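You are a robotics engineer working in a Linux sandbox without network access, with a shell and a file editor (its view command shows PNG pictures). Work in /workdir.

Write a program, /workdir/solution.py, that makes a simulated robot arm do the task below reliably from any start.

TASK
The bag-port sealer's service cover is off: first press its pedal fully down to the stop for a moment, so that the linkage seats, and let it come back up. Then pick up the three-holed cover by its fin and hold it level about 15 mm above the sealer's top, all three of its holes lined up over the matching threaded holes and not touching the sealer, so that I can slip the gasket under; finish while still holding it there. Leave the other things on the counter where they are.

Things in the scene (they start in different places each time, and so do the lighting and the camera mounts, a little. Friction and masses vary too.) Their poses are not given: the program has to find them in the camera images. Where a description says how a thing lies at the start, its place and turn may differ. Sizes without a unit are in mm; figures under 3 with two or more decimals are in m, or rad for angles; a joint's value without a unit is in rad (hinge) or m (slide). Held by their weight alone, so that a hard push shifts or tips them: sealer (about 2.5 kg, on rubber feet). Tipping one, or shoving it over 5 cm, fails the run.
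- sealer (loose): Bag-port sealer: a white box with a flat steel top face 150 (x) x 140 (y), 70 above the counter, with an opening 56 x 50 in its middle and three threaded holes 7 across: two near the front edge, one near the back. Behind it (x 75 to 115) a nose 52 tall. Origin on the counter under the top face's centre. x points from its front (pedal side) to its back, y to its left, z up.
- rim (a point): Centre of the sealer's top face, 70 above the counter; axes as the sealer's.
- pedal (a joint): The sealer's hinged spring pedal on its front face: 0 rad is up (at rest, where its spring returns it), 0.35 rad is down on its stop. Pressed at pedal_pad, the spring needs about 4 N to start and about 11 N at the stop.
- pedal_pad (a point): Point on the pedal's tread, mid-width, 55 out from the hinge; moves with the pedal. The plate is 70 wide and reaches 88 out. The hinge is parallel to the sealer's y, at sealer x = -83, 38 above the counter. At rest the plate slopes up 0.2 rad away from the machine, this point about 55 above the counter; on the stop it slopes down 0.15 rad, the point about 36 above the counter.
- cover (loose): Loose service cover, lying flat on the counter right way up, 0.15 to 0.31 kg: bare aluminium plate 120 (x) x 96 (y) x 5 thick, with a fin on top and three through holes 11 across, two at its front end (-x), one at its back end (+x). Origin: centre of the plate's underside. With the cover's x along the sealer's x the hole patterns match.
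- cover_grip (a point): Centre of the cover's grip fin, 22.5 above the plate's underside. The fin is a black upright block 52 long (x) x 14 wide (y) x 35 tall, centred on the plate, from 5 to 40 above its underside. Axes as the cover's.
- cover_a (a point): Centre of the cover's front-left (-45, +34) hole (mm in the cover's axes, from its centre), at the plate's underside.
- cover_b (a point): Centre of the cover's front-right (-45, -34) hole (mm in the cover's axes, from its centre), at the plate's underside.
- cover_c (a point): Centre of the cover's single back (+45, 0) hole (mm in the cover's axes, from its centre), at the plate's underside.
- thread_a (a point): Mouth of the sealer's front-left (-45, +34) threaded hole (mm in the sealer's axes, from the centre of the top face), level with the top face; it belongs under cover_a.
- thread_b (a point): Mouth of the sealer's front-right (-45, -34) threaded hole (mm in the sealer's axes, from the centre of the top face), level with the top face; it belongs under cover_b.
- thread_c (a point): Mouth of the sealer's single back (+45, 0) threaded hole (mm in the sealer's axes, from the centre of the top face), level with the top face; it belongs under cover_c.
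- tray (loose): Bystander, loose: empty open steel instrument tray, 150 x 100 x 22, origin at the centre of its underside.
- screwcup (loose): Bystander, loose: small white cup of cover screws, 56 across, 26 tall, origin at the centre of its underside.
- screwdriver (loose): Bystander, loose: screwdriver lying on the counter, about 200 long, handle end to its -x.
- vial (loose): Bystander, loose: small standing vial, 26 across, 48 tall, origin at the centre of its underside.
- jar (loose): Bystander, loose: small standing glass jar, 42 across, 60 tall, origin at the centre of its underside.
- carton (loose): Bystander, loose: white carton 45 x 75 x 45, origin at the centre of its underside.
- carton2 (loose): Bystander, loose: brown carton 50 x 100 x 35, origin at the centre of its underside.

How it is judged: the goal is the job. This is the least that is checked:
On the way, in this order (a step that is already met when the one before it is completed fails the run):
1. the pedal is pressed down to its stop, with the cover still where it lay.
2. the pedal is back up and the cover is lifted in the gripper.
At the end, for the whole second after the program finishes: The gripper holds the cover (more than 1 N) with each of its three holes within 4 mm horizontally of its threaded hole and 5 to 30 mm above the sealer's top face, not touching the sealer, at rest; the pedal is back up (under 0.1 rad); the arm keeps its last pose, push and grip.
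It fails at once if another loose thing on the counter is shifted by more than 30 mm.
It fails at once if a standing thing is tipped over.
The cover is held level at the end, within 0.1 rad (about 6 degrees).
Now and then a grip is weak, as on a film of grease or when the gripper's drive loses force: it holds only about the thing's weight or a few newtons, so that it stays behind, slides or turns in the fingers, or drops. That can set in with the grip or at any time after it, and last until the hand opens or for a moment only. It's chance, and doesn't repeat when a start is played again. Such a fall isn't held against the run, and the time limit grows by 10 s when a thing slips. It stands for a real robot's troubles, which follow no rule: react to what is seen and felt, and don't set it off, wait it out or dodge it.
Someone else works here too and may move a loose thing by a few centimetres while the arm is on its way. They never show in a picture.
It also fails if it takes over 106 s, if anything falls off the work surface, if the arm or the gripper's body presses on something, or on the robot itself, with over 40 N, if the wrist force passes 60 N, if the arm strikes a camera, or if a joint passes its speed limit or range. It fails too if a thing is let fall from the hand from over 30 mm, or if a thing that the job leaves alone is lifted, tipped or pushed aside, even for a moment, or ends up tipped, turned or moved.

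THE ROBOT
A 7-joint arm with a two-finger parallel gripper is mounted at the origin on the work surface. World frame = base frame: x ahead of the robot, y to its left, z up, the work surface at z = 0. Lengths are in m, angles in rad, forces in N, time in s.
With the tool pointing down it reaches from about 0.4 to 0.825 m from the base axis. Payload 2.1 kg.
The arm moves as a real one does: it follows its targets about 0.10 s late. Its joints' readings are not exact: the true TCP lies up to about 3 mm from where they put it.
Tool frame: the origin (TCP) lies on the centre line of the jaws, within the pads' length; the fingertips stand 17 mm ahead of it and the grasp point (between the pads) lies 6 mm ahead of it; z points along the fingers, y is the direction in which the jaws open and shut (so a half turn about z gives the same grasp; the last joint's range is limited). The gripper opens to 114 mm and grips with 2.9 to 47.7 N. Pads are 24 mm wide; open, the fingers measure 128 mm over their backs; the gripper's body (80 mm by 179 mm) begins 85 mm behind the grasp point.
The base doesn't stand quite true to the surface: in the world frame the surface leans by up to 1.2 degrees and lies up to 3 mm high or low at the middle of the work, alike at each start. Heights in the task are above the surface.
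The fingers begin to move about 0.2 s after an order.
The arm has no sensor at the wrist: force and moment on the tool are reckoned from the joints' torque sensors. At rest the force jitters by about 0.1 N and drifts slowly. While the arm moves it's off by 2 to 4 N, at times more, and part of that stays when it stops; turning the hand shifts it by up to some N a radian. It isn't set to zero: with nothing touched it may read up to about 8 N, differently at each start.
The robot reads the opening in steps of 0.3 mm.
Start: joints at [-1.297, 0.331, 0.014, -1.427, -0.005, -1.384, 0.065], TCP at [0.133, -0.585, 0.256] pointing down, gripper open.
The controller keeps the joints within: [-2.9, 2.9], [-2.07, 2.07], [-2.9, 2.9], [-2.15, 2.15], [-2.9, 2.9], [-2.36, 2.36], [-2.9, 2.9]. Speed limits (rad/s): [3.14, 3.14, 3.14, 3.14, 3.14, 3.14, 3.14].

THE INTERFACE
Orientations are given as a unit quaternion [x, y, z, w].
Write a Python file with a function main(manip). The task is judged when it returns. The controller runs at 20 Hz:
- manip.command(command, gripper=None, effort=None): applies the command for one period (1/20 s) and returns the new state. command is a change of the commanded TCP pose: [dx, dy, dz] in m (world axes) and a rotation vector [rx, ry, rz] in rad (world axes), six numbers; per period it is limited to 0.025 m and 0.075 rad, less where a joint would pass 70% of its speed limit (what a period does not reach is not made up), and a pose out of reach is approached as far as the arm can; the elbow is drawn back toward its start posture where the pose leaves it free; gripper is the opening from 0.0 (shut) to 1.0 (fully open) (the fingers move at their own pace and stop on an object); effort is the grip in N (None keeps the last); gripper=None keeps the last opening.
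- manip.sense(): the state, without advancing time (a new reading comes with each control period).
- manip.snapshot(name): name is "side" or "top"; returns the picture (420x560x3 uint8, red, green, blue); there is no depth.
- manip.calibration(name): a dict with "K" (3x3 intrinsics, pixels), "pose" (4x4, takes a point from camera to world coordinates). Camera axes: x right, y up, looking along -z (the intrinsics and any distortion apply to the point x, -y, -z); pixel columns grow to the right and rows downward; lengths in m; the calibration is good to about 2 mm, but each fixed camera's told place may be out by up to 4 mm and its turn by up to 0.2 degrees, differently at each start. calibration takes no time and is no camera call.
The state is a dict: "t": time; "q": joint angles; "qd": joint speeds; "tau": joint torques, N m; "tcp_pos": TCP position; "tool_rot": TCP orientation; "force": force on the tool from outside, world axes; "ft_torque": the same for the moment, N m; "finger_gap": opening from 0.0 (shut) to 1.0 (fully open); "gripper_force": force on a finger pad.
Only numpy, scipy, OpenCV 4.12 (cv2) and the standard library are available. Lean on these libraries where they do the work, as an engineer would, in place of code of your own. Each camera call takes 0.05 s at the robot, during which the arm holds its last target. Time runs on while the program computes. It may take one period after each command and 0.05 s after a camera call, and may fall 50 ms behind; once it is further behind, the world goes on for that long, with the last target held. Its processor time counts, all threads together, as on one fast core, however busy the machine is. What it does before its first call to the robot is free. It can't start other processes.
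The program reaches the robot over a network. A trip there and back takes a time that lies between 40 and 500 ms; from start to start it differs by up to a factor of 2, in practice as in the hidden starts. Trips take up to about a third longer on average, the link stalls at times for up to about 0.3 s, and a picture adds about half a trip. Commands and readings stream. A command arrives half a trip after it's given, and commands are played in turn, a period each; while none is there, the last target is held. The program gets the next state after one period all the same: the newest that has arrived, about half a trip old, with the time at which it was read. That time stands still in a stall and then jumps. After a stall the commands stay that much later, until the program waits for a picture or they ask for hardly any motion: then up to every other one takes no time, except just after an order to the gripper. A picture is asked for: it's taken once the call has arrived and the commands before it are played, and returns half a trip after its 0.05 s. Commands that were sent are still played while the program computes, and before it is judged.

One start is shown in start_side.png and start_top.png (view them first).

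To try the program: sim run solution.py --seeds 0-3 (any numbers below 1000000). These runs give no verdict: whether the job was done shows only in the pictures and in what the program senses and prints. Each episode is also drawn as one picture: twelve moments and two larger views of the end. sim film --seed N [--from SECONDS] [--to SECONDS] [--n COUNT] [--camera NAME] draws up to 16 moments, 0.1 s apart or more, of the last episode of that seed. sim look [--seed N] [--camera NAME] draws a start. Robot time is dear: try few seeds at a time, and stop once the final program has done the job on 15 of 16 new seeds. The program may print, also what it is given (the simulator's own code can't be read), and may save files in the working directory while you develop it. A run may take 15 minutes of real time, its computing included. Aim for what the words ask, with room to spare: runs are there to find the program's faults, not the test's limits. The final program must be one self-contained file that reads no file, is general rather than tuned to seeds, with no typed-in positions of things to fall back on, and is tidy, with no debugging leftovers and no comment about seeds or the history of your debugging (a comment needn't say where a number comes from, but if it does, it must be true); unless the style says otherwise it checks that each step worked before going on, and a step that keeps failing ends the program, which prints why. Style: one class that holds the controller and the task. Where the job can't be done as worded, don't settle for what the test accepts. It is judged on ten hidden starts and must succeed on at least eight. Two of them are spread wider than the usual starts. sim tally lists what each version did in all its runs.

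```bash
cd /workdir; ls -la; sim --help; nproc; python3 -V
```

View /workdir/start_side.png

View /workdir/start_top.png

```text
total 644
drwxr-xr-x  3 agent agent   4096 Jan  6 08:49 .
drwxr-xr-x 23 root  root    4096 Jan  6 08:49 ..
drwxr-xr-x  2 agent agent   4096 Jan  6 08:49 pics
-rw-r--r--  1 agent agent 300653 Jan  1  1970 start_side.png
-rw-r--r--  1 agent agent 341972 Jan  1  1970 start_top.png
usage: sim [-h] {run,look,film,tally} ...

positional arguments:
  {run,look,film,tally}

options:
  -h, --help            show this help message and exit
4
Python 3.13.15
```

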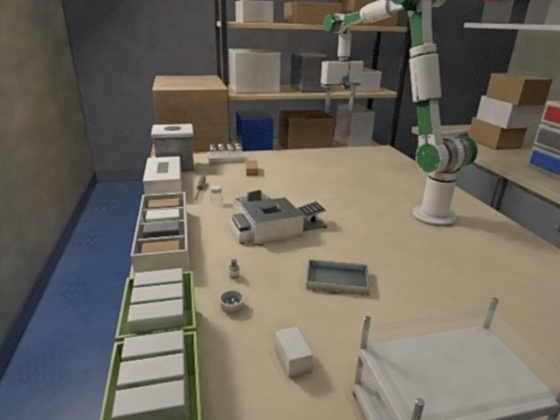

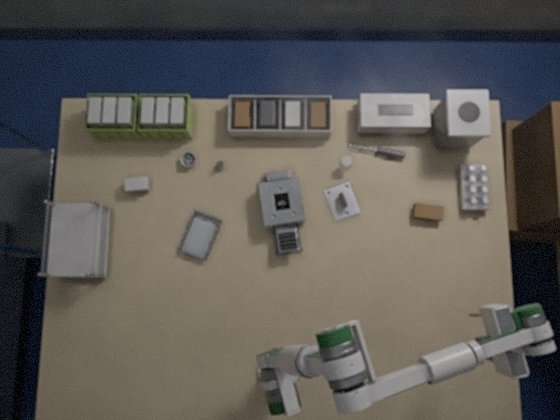

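```bash
cd /workdir; for c in run look film tally; do sim $c --help; done; ls pics; python3 -c "
import cv2
for n,(x0,y0,x1,y1) in dict(top=(240,155,380,265),side=(215,170,345,260)).items():
    im=cv2.imread(f'start_{n}.png')[y0:y1,x0:x1]
    cv2.imwrite(f'/tmp/{n}.png',cv2.resize(im,None,fx=8,fy=8,interpolation=cv2.INTER_CUBIC))
"; pip list 2>/dev/null
```

View /tmp/top.png

View /tmp/side.png

```text
usage: sim run [-h] [--seeds SEEDS] [--film] program

positional arguments:
  program

options:
  -h, --help     show this help message and exit
  --seeds SEEDS
  --film
usage: sim look [-h] [--seed SEED] [--camera CAMERA]

options:
  -h, --help       show this help message and exit
  --seed SEED
  --camera CAMERA
usage: sim film [-h] [--seed SEED] [--from START] [--to STOP] [--n N]
                [--camera CAMERA]

options:
  -h, --help       show this help message and exit
  --seed SEED
  --from START
  --to STOP
  --n N
  --camera CAMERA
usage: sim tally [-h] [program]

positional arguments:
  program

options:
  -h, --help  show this help message and exit
```

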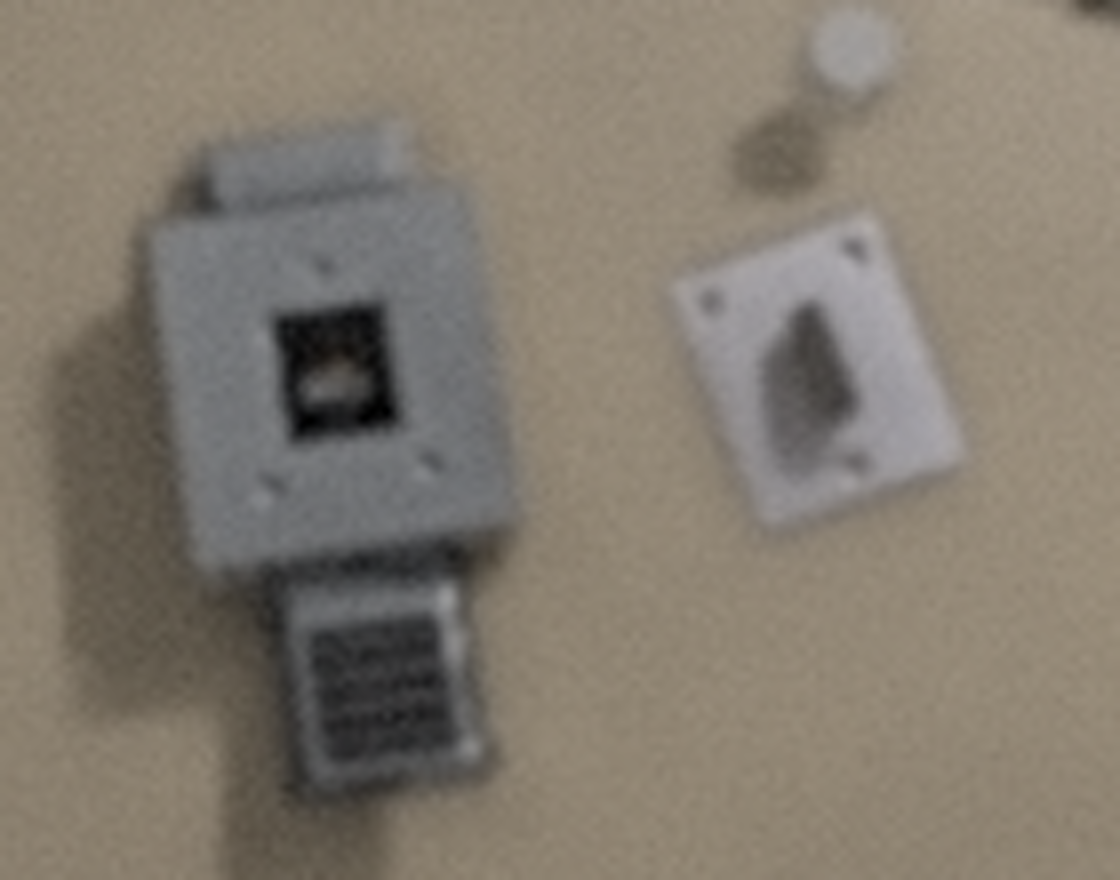

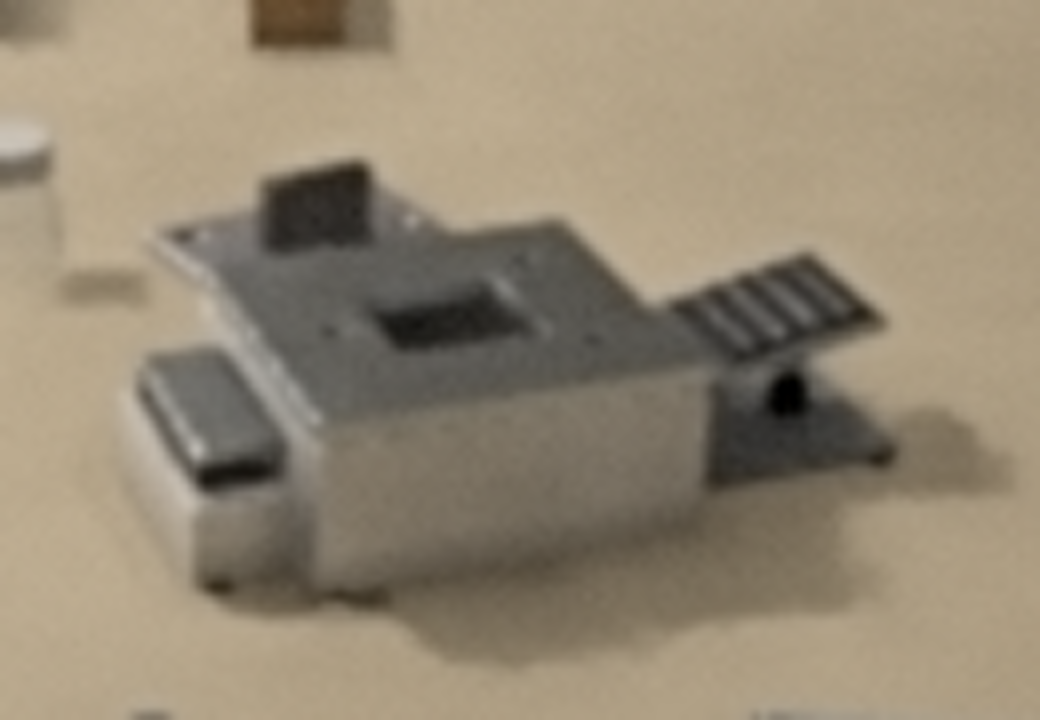

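```bash
cd /workdir; time sim look --seed 1; sim look --seed 2 --camera top; ls -la pics
```

```text
picture: /workdir/pics/look_1.png
picture: /workdir/pics/look_2.png
total 636
drwxr-xr-x 2 agent agent   4096 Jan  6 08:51 .
drwxr-xr-x 3 agent agent   4096 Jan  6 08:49 ..
-rw-r--r-- 1 agent agent 302689 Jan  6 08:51 look_1.png
-rw-r--r-- 1 agent agent 339349 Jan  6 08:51 look_2.png

real	0m1.891s
user	0m0.019s
sys	0m0.012s
```

```bash
cd /workdir; mkdir -p looks; for s in $(seq 0 39); do for c in top side; do sim look --seed $s --camera $c >/dev/null; cp pics/look_$s.png looks/${c}_$s.png; done; done; python3 -c "
import cv2,numpy as np
print(cv2.imread('looks/top_0.png').shape)
for c,(x0,y0,x1,y1) in dict(top=(110,90,470,330),side=(100,120,460,360)).items():
    ims=[cv2.imread(f'looks/{c}_{s}.png')[y0:y1,x0:x1] for s in range(20)]
    cv2.imwrite(f'/tmp/{c}.png',np.vstack([np.hstack(ims[i*4:i*4+4]) for i in range(5)]))
"
```

View /tmp/top.png

View /tmp/side.png

```text
cp: cannot stat 'pics/look_0.png': No such file or directory
cp: cannot stat 'pics/look_0.png': No such file or directory
[ WARN:0@0.010] global loadsave.cpp:275 findDecoder imread_('looks/top_0.png'): can't open/read file: check file path/integrity
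Traceback (most recent call last):
  File "<string>", line 3, in <module>
    print(cv2.imread('looks/top_0.png').shape)
          ^^^^^^^^^^^^^^^^^^^^^^^^^^^^^^^^^^^
AttributeError: 'NoneType' object has no attribute 'shape'
```

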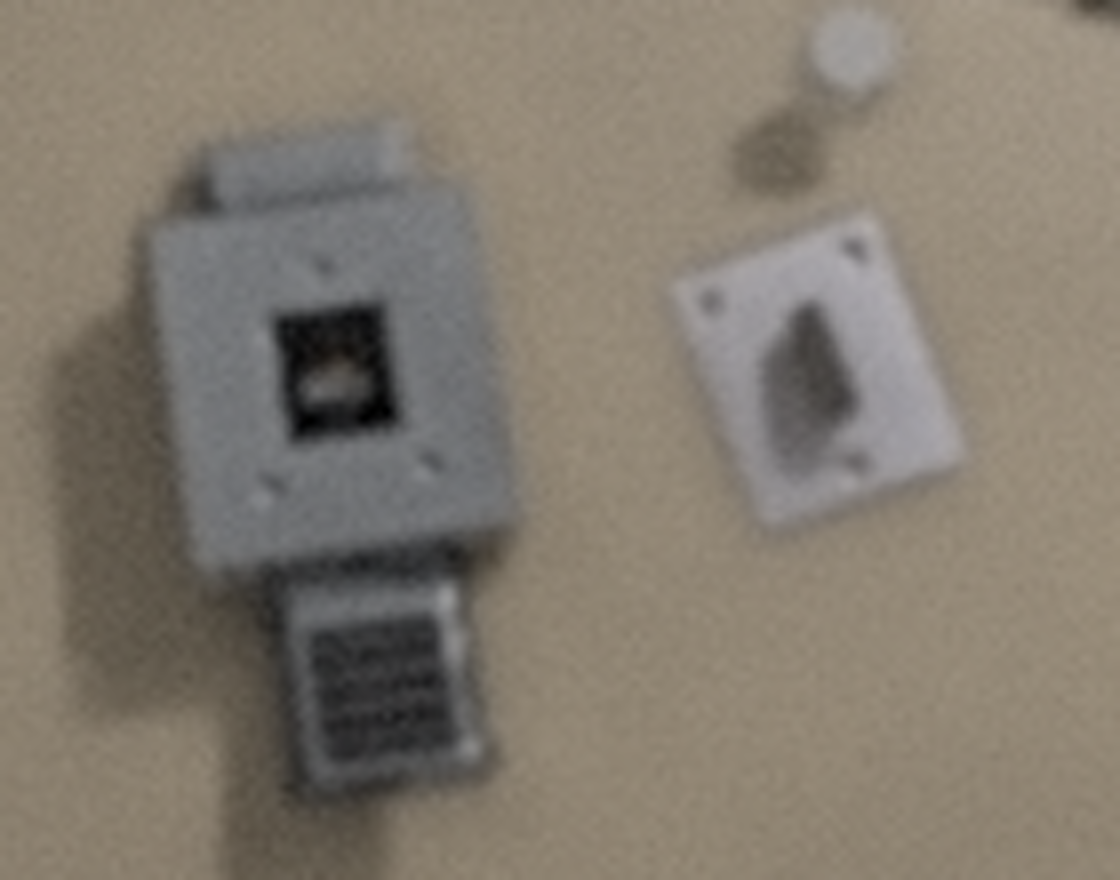

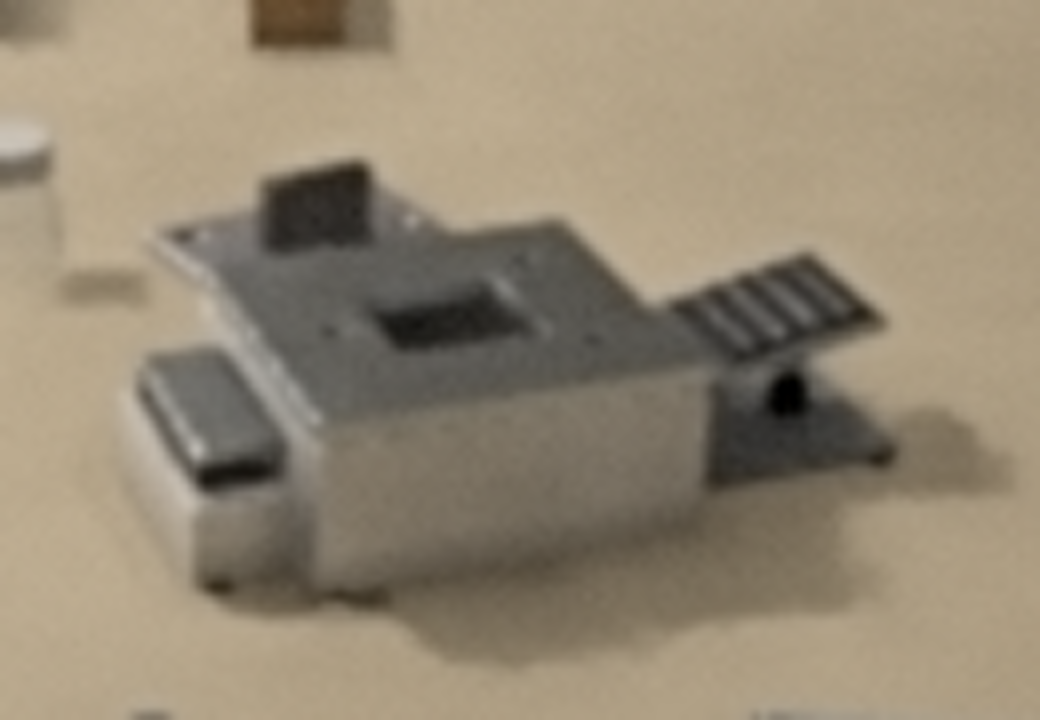

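```bash
cd /workdir; sim look --seed 0; ls looks | wc -l; python3 -c "
import cv2,numpy as np
for c,(x0,y0,x1,y1) in dict(top=(110,90,470,330),side=(100,120,460,360)).items():
    ims=[cv2.imread(f'looks/{c}_{s}.png')[y0:y1,x0:x1] for s in range(1,21)]
    cv2.imwrite(f'/tmp/{c}.png',np.vstack([np.hstack(ims[i*4:i*4+4]) for i in range(5)]))
"
```

View /tmp/top.png

View /tmp/side.png

```text
picture: /workdir/pics/look_83.png
78
```

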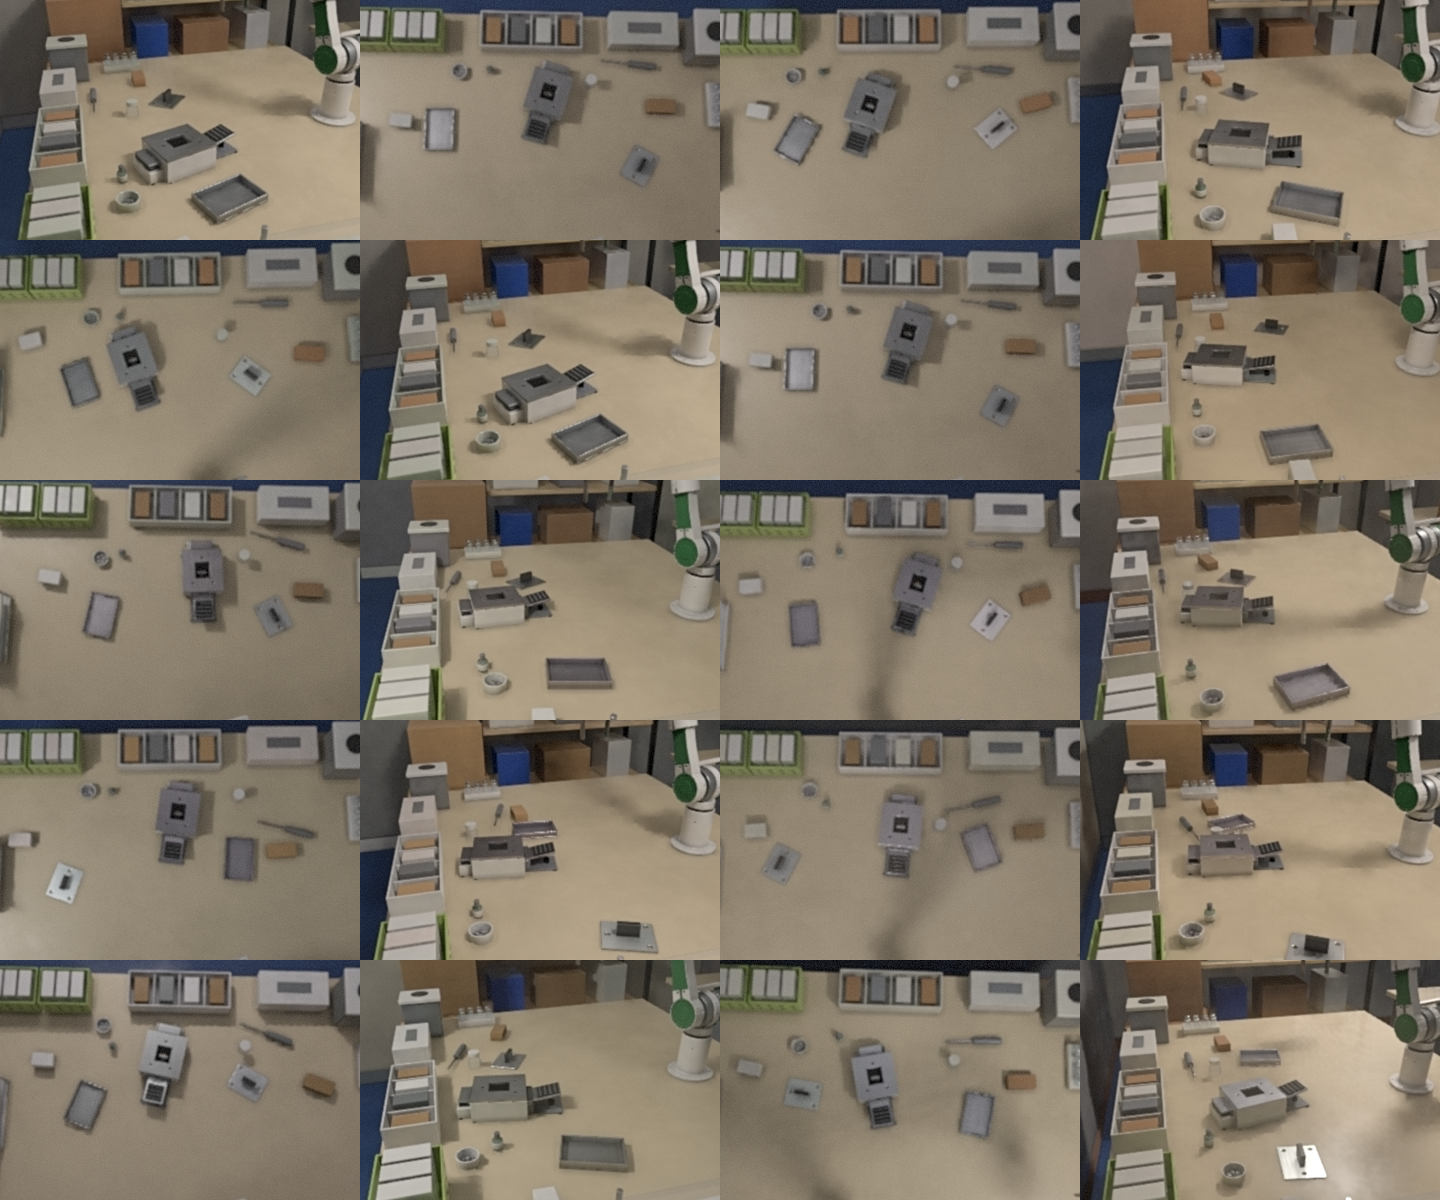

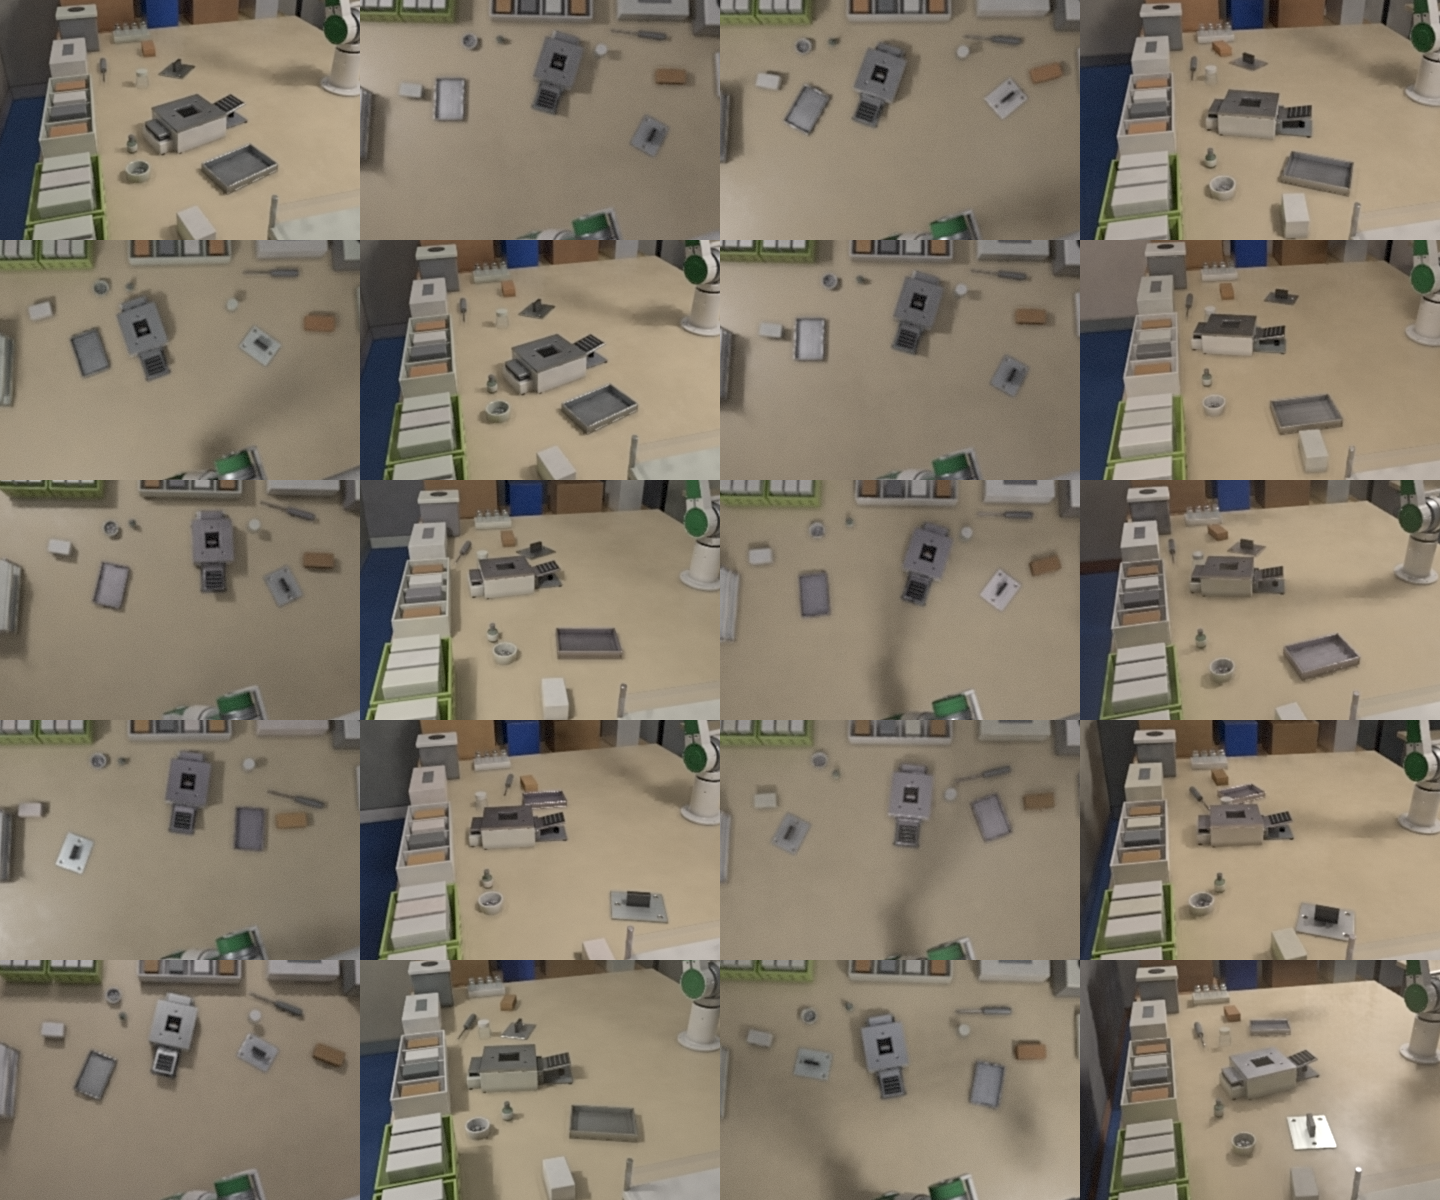

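```bash
cd /workdir; rm looks/*; for s in $(seq 0 39); do cp pics/look_$((3+2*s)).png looks/top_$s.png; cp pics/look_$((4+2*s)).png looks/side_$s.png; done; rm pics/*; mkdir -p data dev
cat > dev/probe0.py <<'E'
import numpy as np, pickle, time, os
def main(manip):
    d={n:manip.calibration(n) for n in ('top','side')}
    print(d); s=manip.sense(); print(s)
    ims={'top':[], 'side':[]}
    for i in range(4):
        for n in ims:
            ims[n].append(manip.snapshot(n)); print(n, manip.sense()['t'])
    k=len(os.listdir('/workdir/data'))
    pickle.dump((d,ims,s),open(f'/workdir/data/p0_{time.time_ns()}.pkl','wb'))
E
time sim run dev/probe0.py --seeds 0-1; ls data pics
```

```text
seed 0: ran (7.65 s)
  peaks (forces smoothed over 0.04 s; joint_speed as a share of its limit): {'wrist_N': 0.22, 'joint_speed': 0.0}
  printed:
    {'top': {'K': array([[492.32750886,   0.        , 281.05994573],
           [  0.        , 492.32750886, 207.07056788],
           [  0.        ,   0.        ,   1.        ]]), 'pose': array([[-0.00590705,  0.98529789, -0.170743  ,  0.27176267],
           [-0.99979102, -0.00916092, -0.01827553, -0.03778367],
           [-0.019571  ,  0.17059937,  0.9851461 ,  1.70464196],
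           [ 0.        ,  0.        ,  0.        ,  1.        ]])}, 'side': {'K': array([[391.98311166,   0.        , 278.57512437],
           [  0.        , 391.98311166, 208.44901598],
           [  0.        ,   0.        ,   1.        ]]), 'pose': array([[-0.979345  , -0.07120234,  0.18924483,  0.77562384],
           [ 0.20078612, -0.45281522,  0.86870208,  0.98795897],
           [ 0.02383932,  0.88875677,  0.45775876,  0.59149589],
           [ 0.        ,  0.        ,  0.        ,  1.        ]])}}
    {'t': 0.0, 'q': array([-1.29575935e+00,  3.30602910e-01,  1.72321733e-02, -1.43147621e+00,
           -3.18893162e-05, -1.38444242e+00,  6.57516624e-02]), 'qd': array([-1.04094840e-03, -4.74450835e-04, -6.66767245e-04, -4.58461046e-05,
            2.93834643e-03,  2.87393649e-04, -1.38127786e-03]), 'tau': array([ -1.57905587, -25.09771084,  -2.22643046,  11.81404031,
            -1.15994343,   0.22439795,   0.15575573]), 'tcp_pos': array([ 0.13585426, -0.58249846,  0.2533866 ]), 'tool_rot': array([ 7.82201526e-01, -6.23014507e-01, -4.19646339e-04, -3.67695258e-03]), 'force': array([ 1.99649772,  1.73396218, -2.77021502]), 'ft_torque': array([ 0.29787194, -0.20598057,  0.08512624]), 'gripper_force': 0.0, 'finger_gap': 1.0000176149374669}
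    top 0.5167
    side 1.2667
    top 2.0833
    side 2.9333
    top 3.7167
    side 4.4917
    top 5.325
    side 6.1167
seed 1: ran (7.18 s)
  peaks (forces smoothed over 0.04 s; joint_speed as a share of its limit): {'wrist_N': 0.22, 'joint_speed': 0.0}
  printed:
    {'top': {'K': array([[492.32750886,   0.        , 281.05994573],
           [  0.        , 492.32750886, 207.07056788],
           [  0.        ,   0.        ,   1.        ]]), 'pose': array([[-0.0199823 ,  0.98417979, -0.17604216,  0.25679196],
           [-0.99949593, -0.02400878, -0.02077185, -0.02842806],
           [-0.0246698 ,  0.17553835,  0.98416345,  1.72752459],
           [ 0.        ,  0.        ,  0.        ,  1.        ]])}, 'side': {'K': array([[391.98311166,   0.        , 278.57512437],
           [  0.        , 391.98311166, 208.44901598],
           [  0.        ,   0.        ,   1.        ]]), 'pose': array([[-0.97458946, -0.11618811,  0.19150903,  0.7751736 ],
           [ 0.22357573, -0.45205471,  0.86351632,  1.00220509],
           [-0.01375777,  0.88439067,  0.4665446 ,  0.60596721],
           [ 0.        ,  0.        ,  0.        ,  1.        ]])}}
    {'t': 0.0, 'q': array([-1.29575797e+00,  3.30604178e-01,  1.72302437e-02, -1.43147759e+00,
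           -3.14984507e-05, -1.38443876e+00,  6.57489275e-02]), 'qd': array([-8.84797170e-04, -7.78826173e-05,  1.37052884e-03,  8.77936920e-04,
            3.07238770e-03, -5.23153149e-04, -1.07534914e-03]), 'tau': array([  0.53813259, -24.48631241,  -0.56027042,   9.82279664,
            -0.23922831,  -0.56605193,   0.05936735]), 'tcp_pos': array([ 0.1358543 , -0.582499  ,  0.25338527]), 'tool_rot': array([ 7.82202215e-01, -6.23013645e-01, -4.19291237e-04, -3.67657584e-03]), 'force': array([-0.32287525, -3.15266547, -0.75479889]), 'ft_torque': array([-0.01817178, -0.00158098, -0.00619943]), 'gripper_force': 0.0, 'finger_gap': 1.0000176149374669}
    top 0.4833
    side 1.15
    top 1.9417
    side 2.6417
    top 3.5
    side 4.2083
    top 4.9083
    side 5.6583
2 run
data:
p0_1799225846717254233.pkl
p0_1799225846821841426.pkl

pics:

real	0m7.536s
user	0m0.024s
sys	0m0.010s
```

```bash
cd /workdir; python3 -c "
import cv2,numpy as np,pickle,glob
for k,f in enumerate(sorted(glob.glob('data/p0*'))):
    d,ims,s=pickle.load(open(f,'rb'))
    for n in ims:
        a=np.array(ims[n],float); print(n,a.std(0,ddof=1)[150:300,150:400].mean((0,1)), a[:,150:300,150:400].mean((1,2,3)),[cv2.phaseCorrelate(a[0].mean(2),b.mean(2))[0] for b in a[1:]])
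        cv2.imwrite(f'/tmp/avg_{n}{k}.png',a.mean(0)[...,::-1])
for c,(x0,y0,x1,y1) in dict(top=(110,120,470,320),side=(130,150,450,380)).items():
    ims=[cv2.imread(f'looks/{c}_{s}.png')[y0:y1,x0:x1] for s in range(10,40)]
    cv2.imwrite(f'/tmp/{c}.png',np.vstack([np.hstack(ims[i*5:i*5+5]) for i in range(6)]))
a=cv2.resize(cv2.imread('/tmp/avg_top0.png')[140:280,260:440],None,fx=7,fy=7,interpolation=cv2.INTER_CUBIC)
cv2.imwrite('/tmp/a.png',a)
"
```

View /tmp/top.png

View /tmp/a.png

```text
top [2.05019183 2.05273647 2.05499625] [124.90365333 124.88688889 124.88793778 124.88418667] [(-0.002853578202348217, 0.018755391345194994), (0.00507782236559251, -0.004869749466394069), (-0.004508222961362662, 0.007355078613699106)]
side [1.20895521 1.21362756 1.21307219] [129.66704889 129.67189333 129.66627556 129.67577778] [(-0.002355735961884875, -0.0031020917332966746), (-0.0016193679590514876, 0.01326343500306848), (-8.415976071773912e-05, -0.002423801567317696)]
top [2.06426074 2.06870706 2.06659469] [123.51152889 123.50229333 123.51858667 123.51430222] [(0.0007078263971607157, 0.0016074384973023825), (-0.009159297607254757, 0.003666963153108327), (-0.0048931322411363, 0.022032762888727575)]
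side [1.20571851 1.20834976 1.20846913] [130.25264889 130.25401778 130.24451556 130.25004444] [(0.007894887034694875, -0.004054084791363266), (-0.00020350005326008613, 0.0020391982673118036), (0.0015619322490465493, -0.006839111188355673)]
[ WARN:0@0.109] global loadsave.cpp:1063 imwrite_ Unsupported depth image for selected encoder is fallbacked to CV_8U.
```

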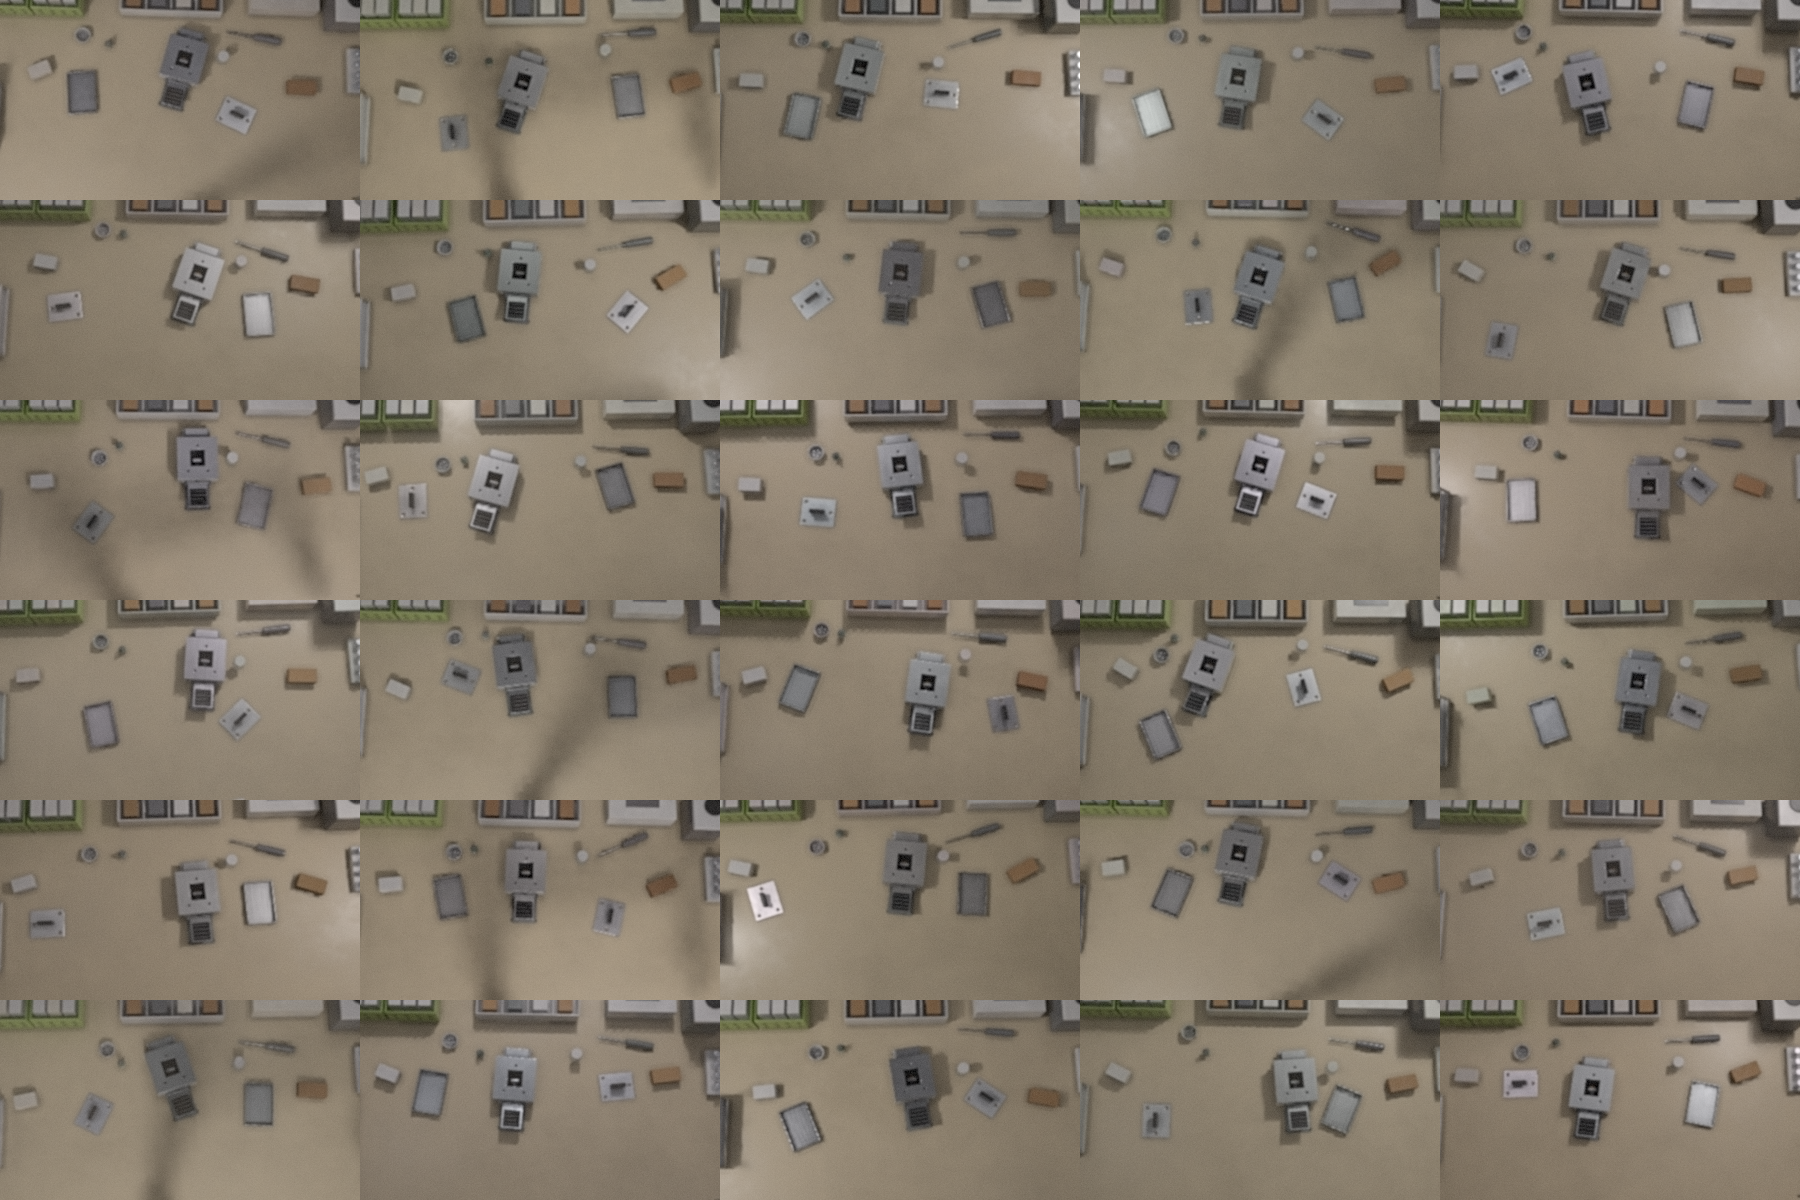

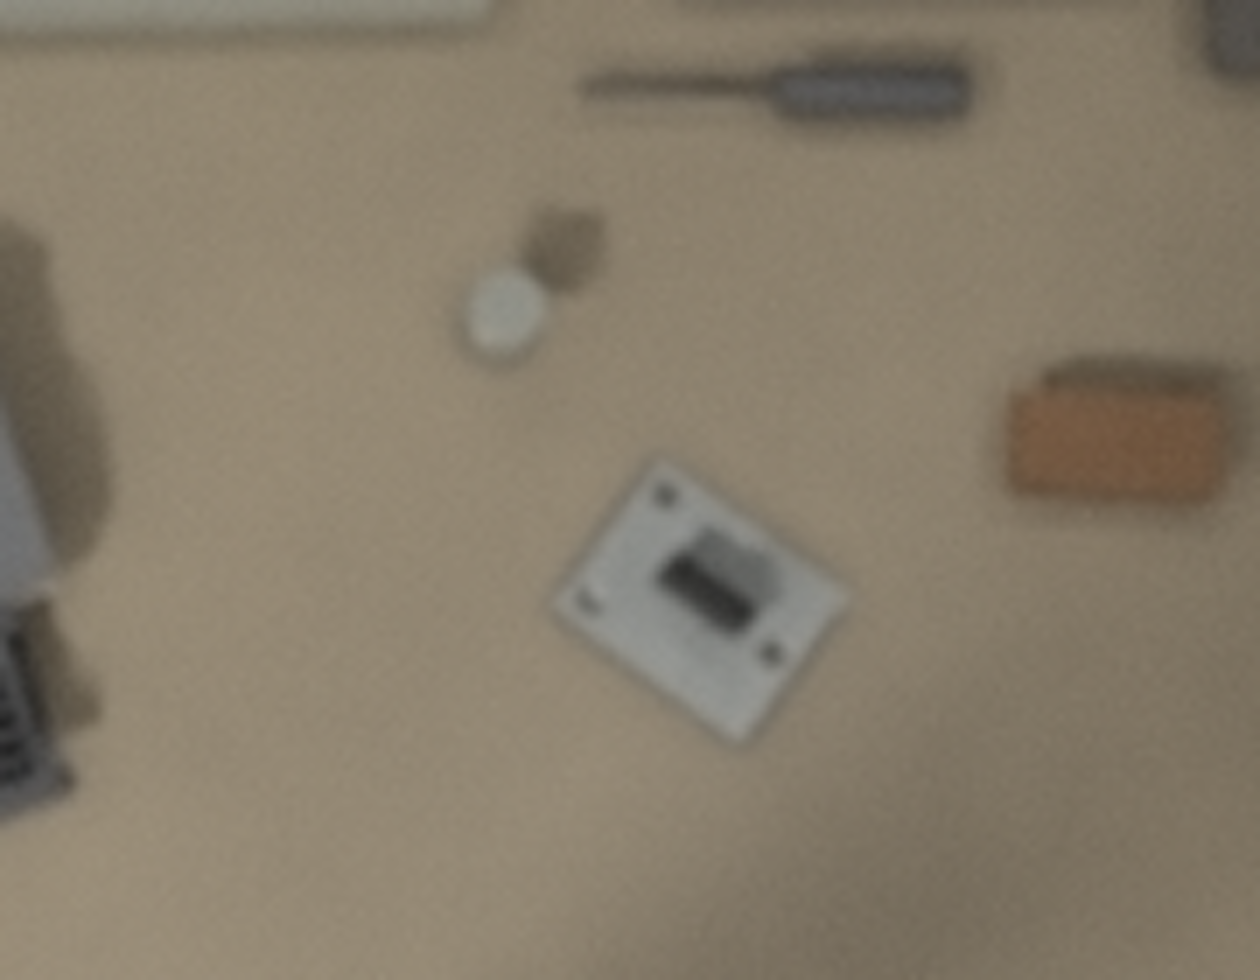

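```bash
cd /workdir; cat > dev/coarse.py <<'E'
import numpy as np, cv2
def project(cal,P):
    T=cal['pose'];K=cal['K']
    p=(np.asarray(P)-T[:3,3])@T[:3,:3]
    return np.stack([K[0,0]*p[...,0]/-p[...,2]+K[0,2],K[1,1]*p[...,1]/p[...,2]+K[1,2]],-1)
CELL=0.004
XS=np.arange(0.15,0.98,CELL); YS=np.arange(-0.75,0.75,CELL)
def ortho(cal,im,z):
    X,Y=np.meshgrid(XS,YS,indexing='ij')
    uv=project(cal,np.stack([X,Y,np.full_like(X,z)],-1)).astype(np.float32)
    return cv2.remap(im,uv,None,cv2.INTER_LINEAR,borderMode=cv2.BORDER_REPLICATE)
def feats(cal,im):
    im=im.astype(np.float32)
    s=im.sum(2)+30
    warm=(im[...,0]-im[...,2])/s
    w0=np.median(ortho(cal,warm,0))
    grey=np.clip((1-warm/w0-0.15)/0.5,0,1).astype(np.float32)
    return grey,np.log(s)
def kern(yaw,rects,r):
    n=int(r/CELL); a=np.arange(-n,n+1)*CELL
    X,Y=np.meshgrid(a,a,indexing='ij');c,s=np.cos(yaw),np.sin(yaw)
    x=(c*X+s*Y)*1e3;y=(-s*X+c*Y)*1e3
    k=0
    for w,x0,x1,y0,y1 in rects:
        k=k+w*np.clip(np.minimum(x-x0,x1-x)/4+.5,0,1)*np.clip(np.minimum(y-y0,y1-y)/4+.5,0,1)
    return (k/k.sum()).astype(np.float32)
def mean(im,yaw,rects,r): return cv2.filter2D(im,-1,kern(yaw,rects,r))
def find_sealer(cal,im):
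    g,l=feats(cal,im)
    g70,l70,g50,l50=ortho(cal,g,.07),ortho(cal,l,.07),ortho(cal,g,.05),ortho(cal,l,.05)
    best=(-9,)
    for yaw in np.arange(-180,180,6)*np.pi/180:
        face=[(1,-72,72,-67,67),(-1,-33,33,-30,30)]
        lf=mean(l70,yaw,face,.11)
        sc=mean(g70,yaw,face,.11)-mean(g70,yaw,[(1,-75,90,78,92),(1,-75,90,-92,-78),(1,-130,-85,55,85),(1,-130,-85,-85,-55)],.17)
        sc+=np.clip(lf-mean(l70,yaw,[(1,-26,26,-23,23)],.04),-1,.6)
        sc+=.5*mean(g50,yaw,[(1,-168,-90,-33,33),(1,80,110,-40,40)],.18)
        sc+=.5*np.clip(lf-mean(l50,yaw,[(1,-160,-110,-27,27)],.17),-1,.4)
        i,j=np.unravel_index(sc.argmax(),sc.shape)
        best=max(best,(sc[i,j],XS[i],YS[j],yaw))
    return best
def find_cover(cal,im,sealer):
    g,l=feats(cal,im)
    g5,l5,l30=ortho(cal,g,.005),ortho(cal,l,.005),ortho(cal,l,.03)
    X,Y=np.meshgrid(XS,YS,indexing='ij')
    res=[]
    for yaw in np.arange(-90,90,6)*np.pi/180:
        face=[(1,-57,57,-45,45),(-1,-34,34,-18,18)]
        lf=mean(l5,yaw,face,.08)
        sc=mean(g5,yaw,face,.08)-mean(g5,yaw,[(1,-74,74,-62,62),(-1,-63,63,-51,51)],.1)
        sc+=1.5*np.clip(lf-mean(l30,yaw,[(1,-24,24,-6,6)],.03),-1,.5)
        sc[np.hypot(X-sealer[1],Y-sealer[2])<.1]=-1
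        res.append(sc)
    res=np.array(res)
    k,i,j=np.unravel_index(res.argmax(),res.shape)
    m=res.max(0); m[np.hypot(X-XS[i],Y-YS[j])<.07]=-1
    return res[k,i,j],XS[i],YS[j],(-90+6*k)*np.pi/180,m.max()
if __name__=='__main__':
    import pickle,glob,time
    cal=pickle.load(open(sorted(glob.glob('data/p0*'))[0],'rb'))[0]['top']
    cv2.setNumThreads(1)
    for s in range(40):
        im=cv2.imread(f'looks/top_{s}.png')[...,::-1]
        t=time.process_time();a=find_sealer(cal,im);b=find_cover(cal,im,a)
        print(s,np.round(a,3),np.round(b,3),round(time.process_time()-t,2))
E
python3 dev/coarse.py
```

```text
0 [ 2.29   0.598  0.082 -0.314] [ 1.674  0.518 -0.358 -0.942  1.199] 1.65
1 [2.294 0.554 0.142 0.314] [ 1.663  0.494 -0.266  0.942  1.203] 1.64
2 [ 2.291  0.638 -0.054 -0.314] [ 1.697  0.386 -0.366 -0.524  1.238] 1.59
3 [ 2.289  0.642 -0.102  0.   ] [ 1.686  0.49  -0.35   0.419  1.217] 1.63
4 [ 2.288  0.594 -0.082 -0.314] [ 1.661  0.478 -0.338 -0.628  1.261] 1.67
5 [ 2.289  0.638 -0.018 -0.209] [ 1.507  0.41   0.386 -0.314  1.275] 1.46
6 [ 2.288  0.594 -0.026 -0.105] [ 1.665  0.482  0.402 -0.524  1.09 ] 1.56
7 [ 2.29   0.634  0.034 -0.209] [ 1.641  0.542 -0.262  1.047  1.179] 1.55
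8 [2.283 0.558 0.062 0.105] [1.64  0.514 0.322 1.361 1.247] 1.57
9 [ 2.29   0.59  -0.09   0.209] [1.662 0.53  0.286 1.466 1.184] 1.55
10 [ 2.289  0.65  -0.038 -0.314] [ 1.651  0.462 -0.218  1.152  1.069] 1.55
11 [ 2.291  0.574  0.038 -0.314] [1.674 0.41  0.282 0.105 1.274] 1.6
12 [ 2.288  0.622  0.118 -0.209] [ 1.671  0.538 -0.17   1.466  1.23 ] 1.59
13 [ 2.286  0.59   0.05  -0.209] [ 1.671  0.446 -0.238  0.942  1.074] 1.6
14 [2.294 0.57  0.09  0.209] [ 1.5    0.618  0.366 -1.152  1.303] 1.65
15 [ 2.284  0.598 -0.086 -0.314] [ 1.681  0.506  0.386 -1.466  1.014] 1.53
16 [ 2.296  0.61   0.046 -0.105] [ 1.644  0.47  -0.326 -0.733  1.267] 1.6
17 [ 2.228  0.606 -0.026 -0.105] [ 1.574  0.53   0.29  -0.942  1.153] 1.64
18 [ 2.294  0.586 -0.018 -0.314] [1.655 0.502 0.198 0.105 1.19 ] 1.59
19 [ 2.285  0.598 -0.042 -0.314] [ 1.686  0.386  0.398 -0.209  1.217] 1.62
20 [ 2.295  0.65  -0.086  0.   ] [ 1.683  0.446  0.286 -0.628  1.266] 1.68
21 [ 2.259  0.578  0.138 -0.314] [1.641 0.526 0.43  0.105 1.062] 1.63
22 [ 2.286  0.634 -0.022  0.105] [1.541 0.482 0.27  1.466 1.286] 1.71
23 [ 2.295  0.63  -0.022 -0.314] [ 1.638  0.514 -0.218  1.152  1.371] 1.67
24 [ 2.278  0.55  -0.118  0.   ] [ 1.692  0.57  -0.294  0.838  1.135] 1.58
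25 [ 2.29   0.65  -0.114 -0.105] [ 1.673  0.446 -0.23  -0.838  1.08 ] 1.65
26 [2.291 0.634 0.066 0.105] [1.668 0.61  0.258 1.152 1.16 ] 1.71
27 [ 2.294  0.566 -0.118 -0.209] [ 1.68   0.466 -0.382  0.105  1.072] 1.64
28 [ 2.288  0.634  0.154 -0.314] [ 1.629  0.562 -0.178  0.209  1.067] 1.68
29 [ 2.287  0.57  -0.086 -0.209] [ 1.672  0.478 -0.258  1.152  1.16 ] 1.66
30 [ 2.288  0.534 -0.082  0.105] [ 1.648  0.446  0.45  -1.571  1.064] 1.56
31 [ 2.28   0.61   0.026 -0.105] [ 1.676  0.454 -0.262 -0.209  1.279] 1.55
32 [ 2.29   0.638 -0.042 -0.105] [1.45  0.53  0.458 0.314 1.26 ] 1.64
33 [ 2.292  0.666  0.05  -0.209] [ 1.647  0.582 -0.306  0.942  1.21 ] 1.6
34 [2.265e+00 6.140e-01 2.000e-03 1.050e-01] [ 1.641  0.442  0.242 -1.361  0.976] 1.6
35 [2.179 0.622 0.01  0.314] [ 1.621  0.478  0.286 -0.419  1.141] 1.58
36 [ 2.286  0.586  0.062 -0.105] [ 1.636  0.562 -0.294 -1.466  1.193] 1.54
37 [ 2.293  0.582 -0.066  0.105] [ 1.674  0.518 -0.322  0.942  1.259] 1.48
38 [ 2.29   0.574 -0.146  0.   ] [1.635 0.454 0.346 0.    1.047] 1.23
39 [ 2.292  0.554  0.074 -0.105] [ 1.616  0.586  0.334 -1.571  1.32 ] 1.21
```

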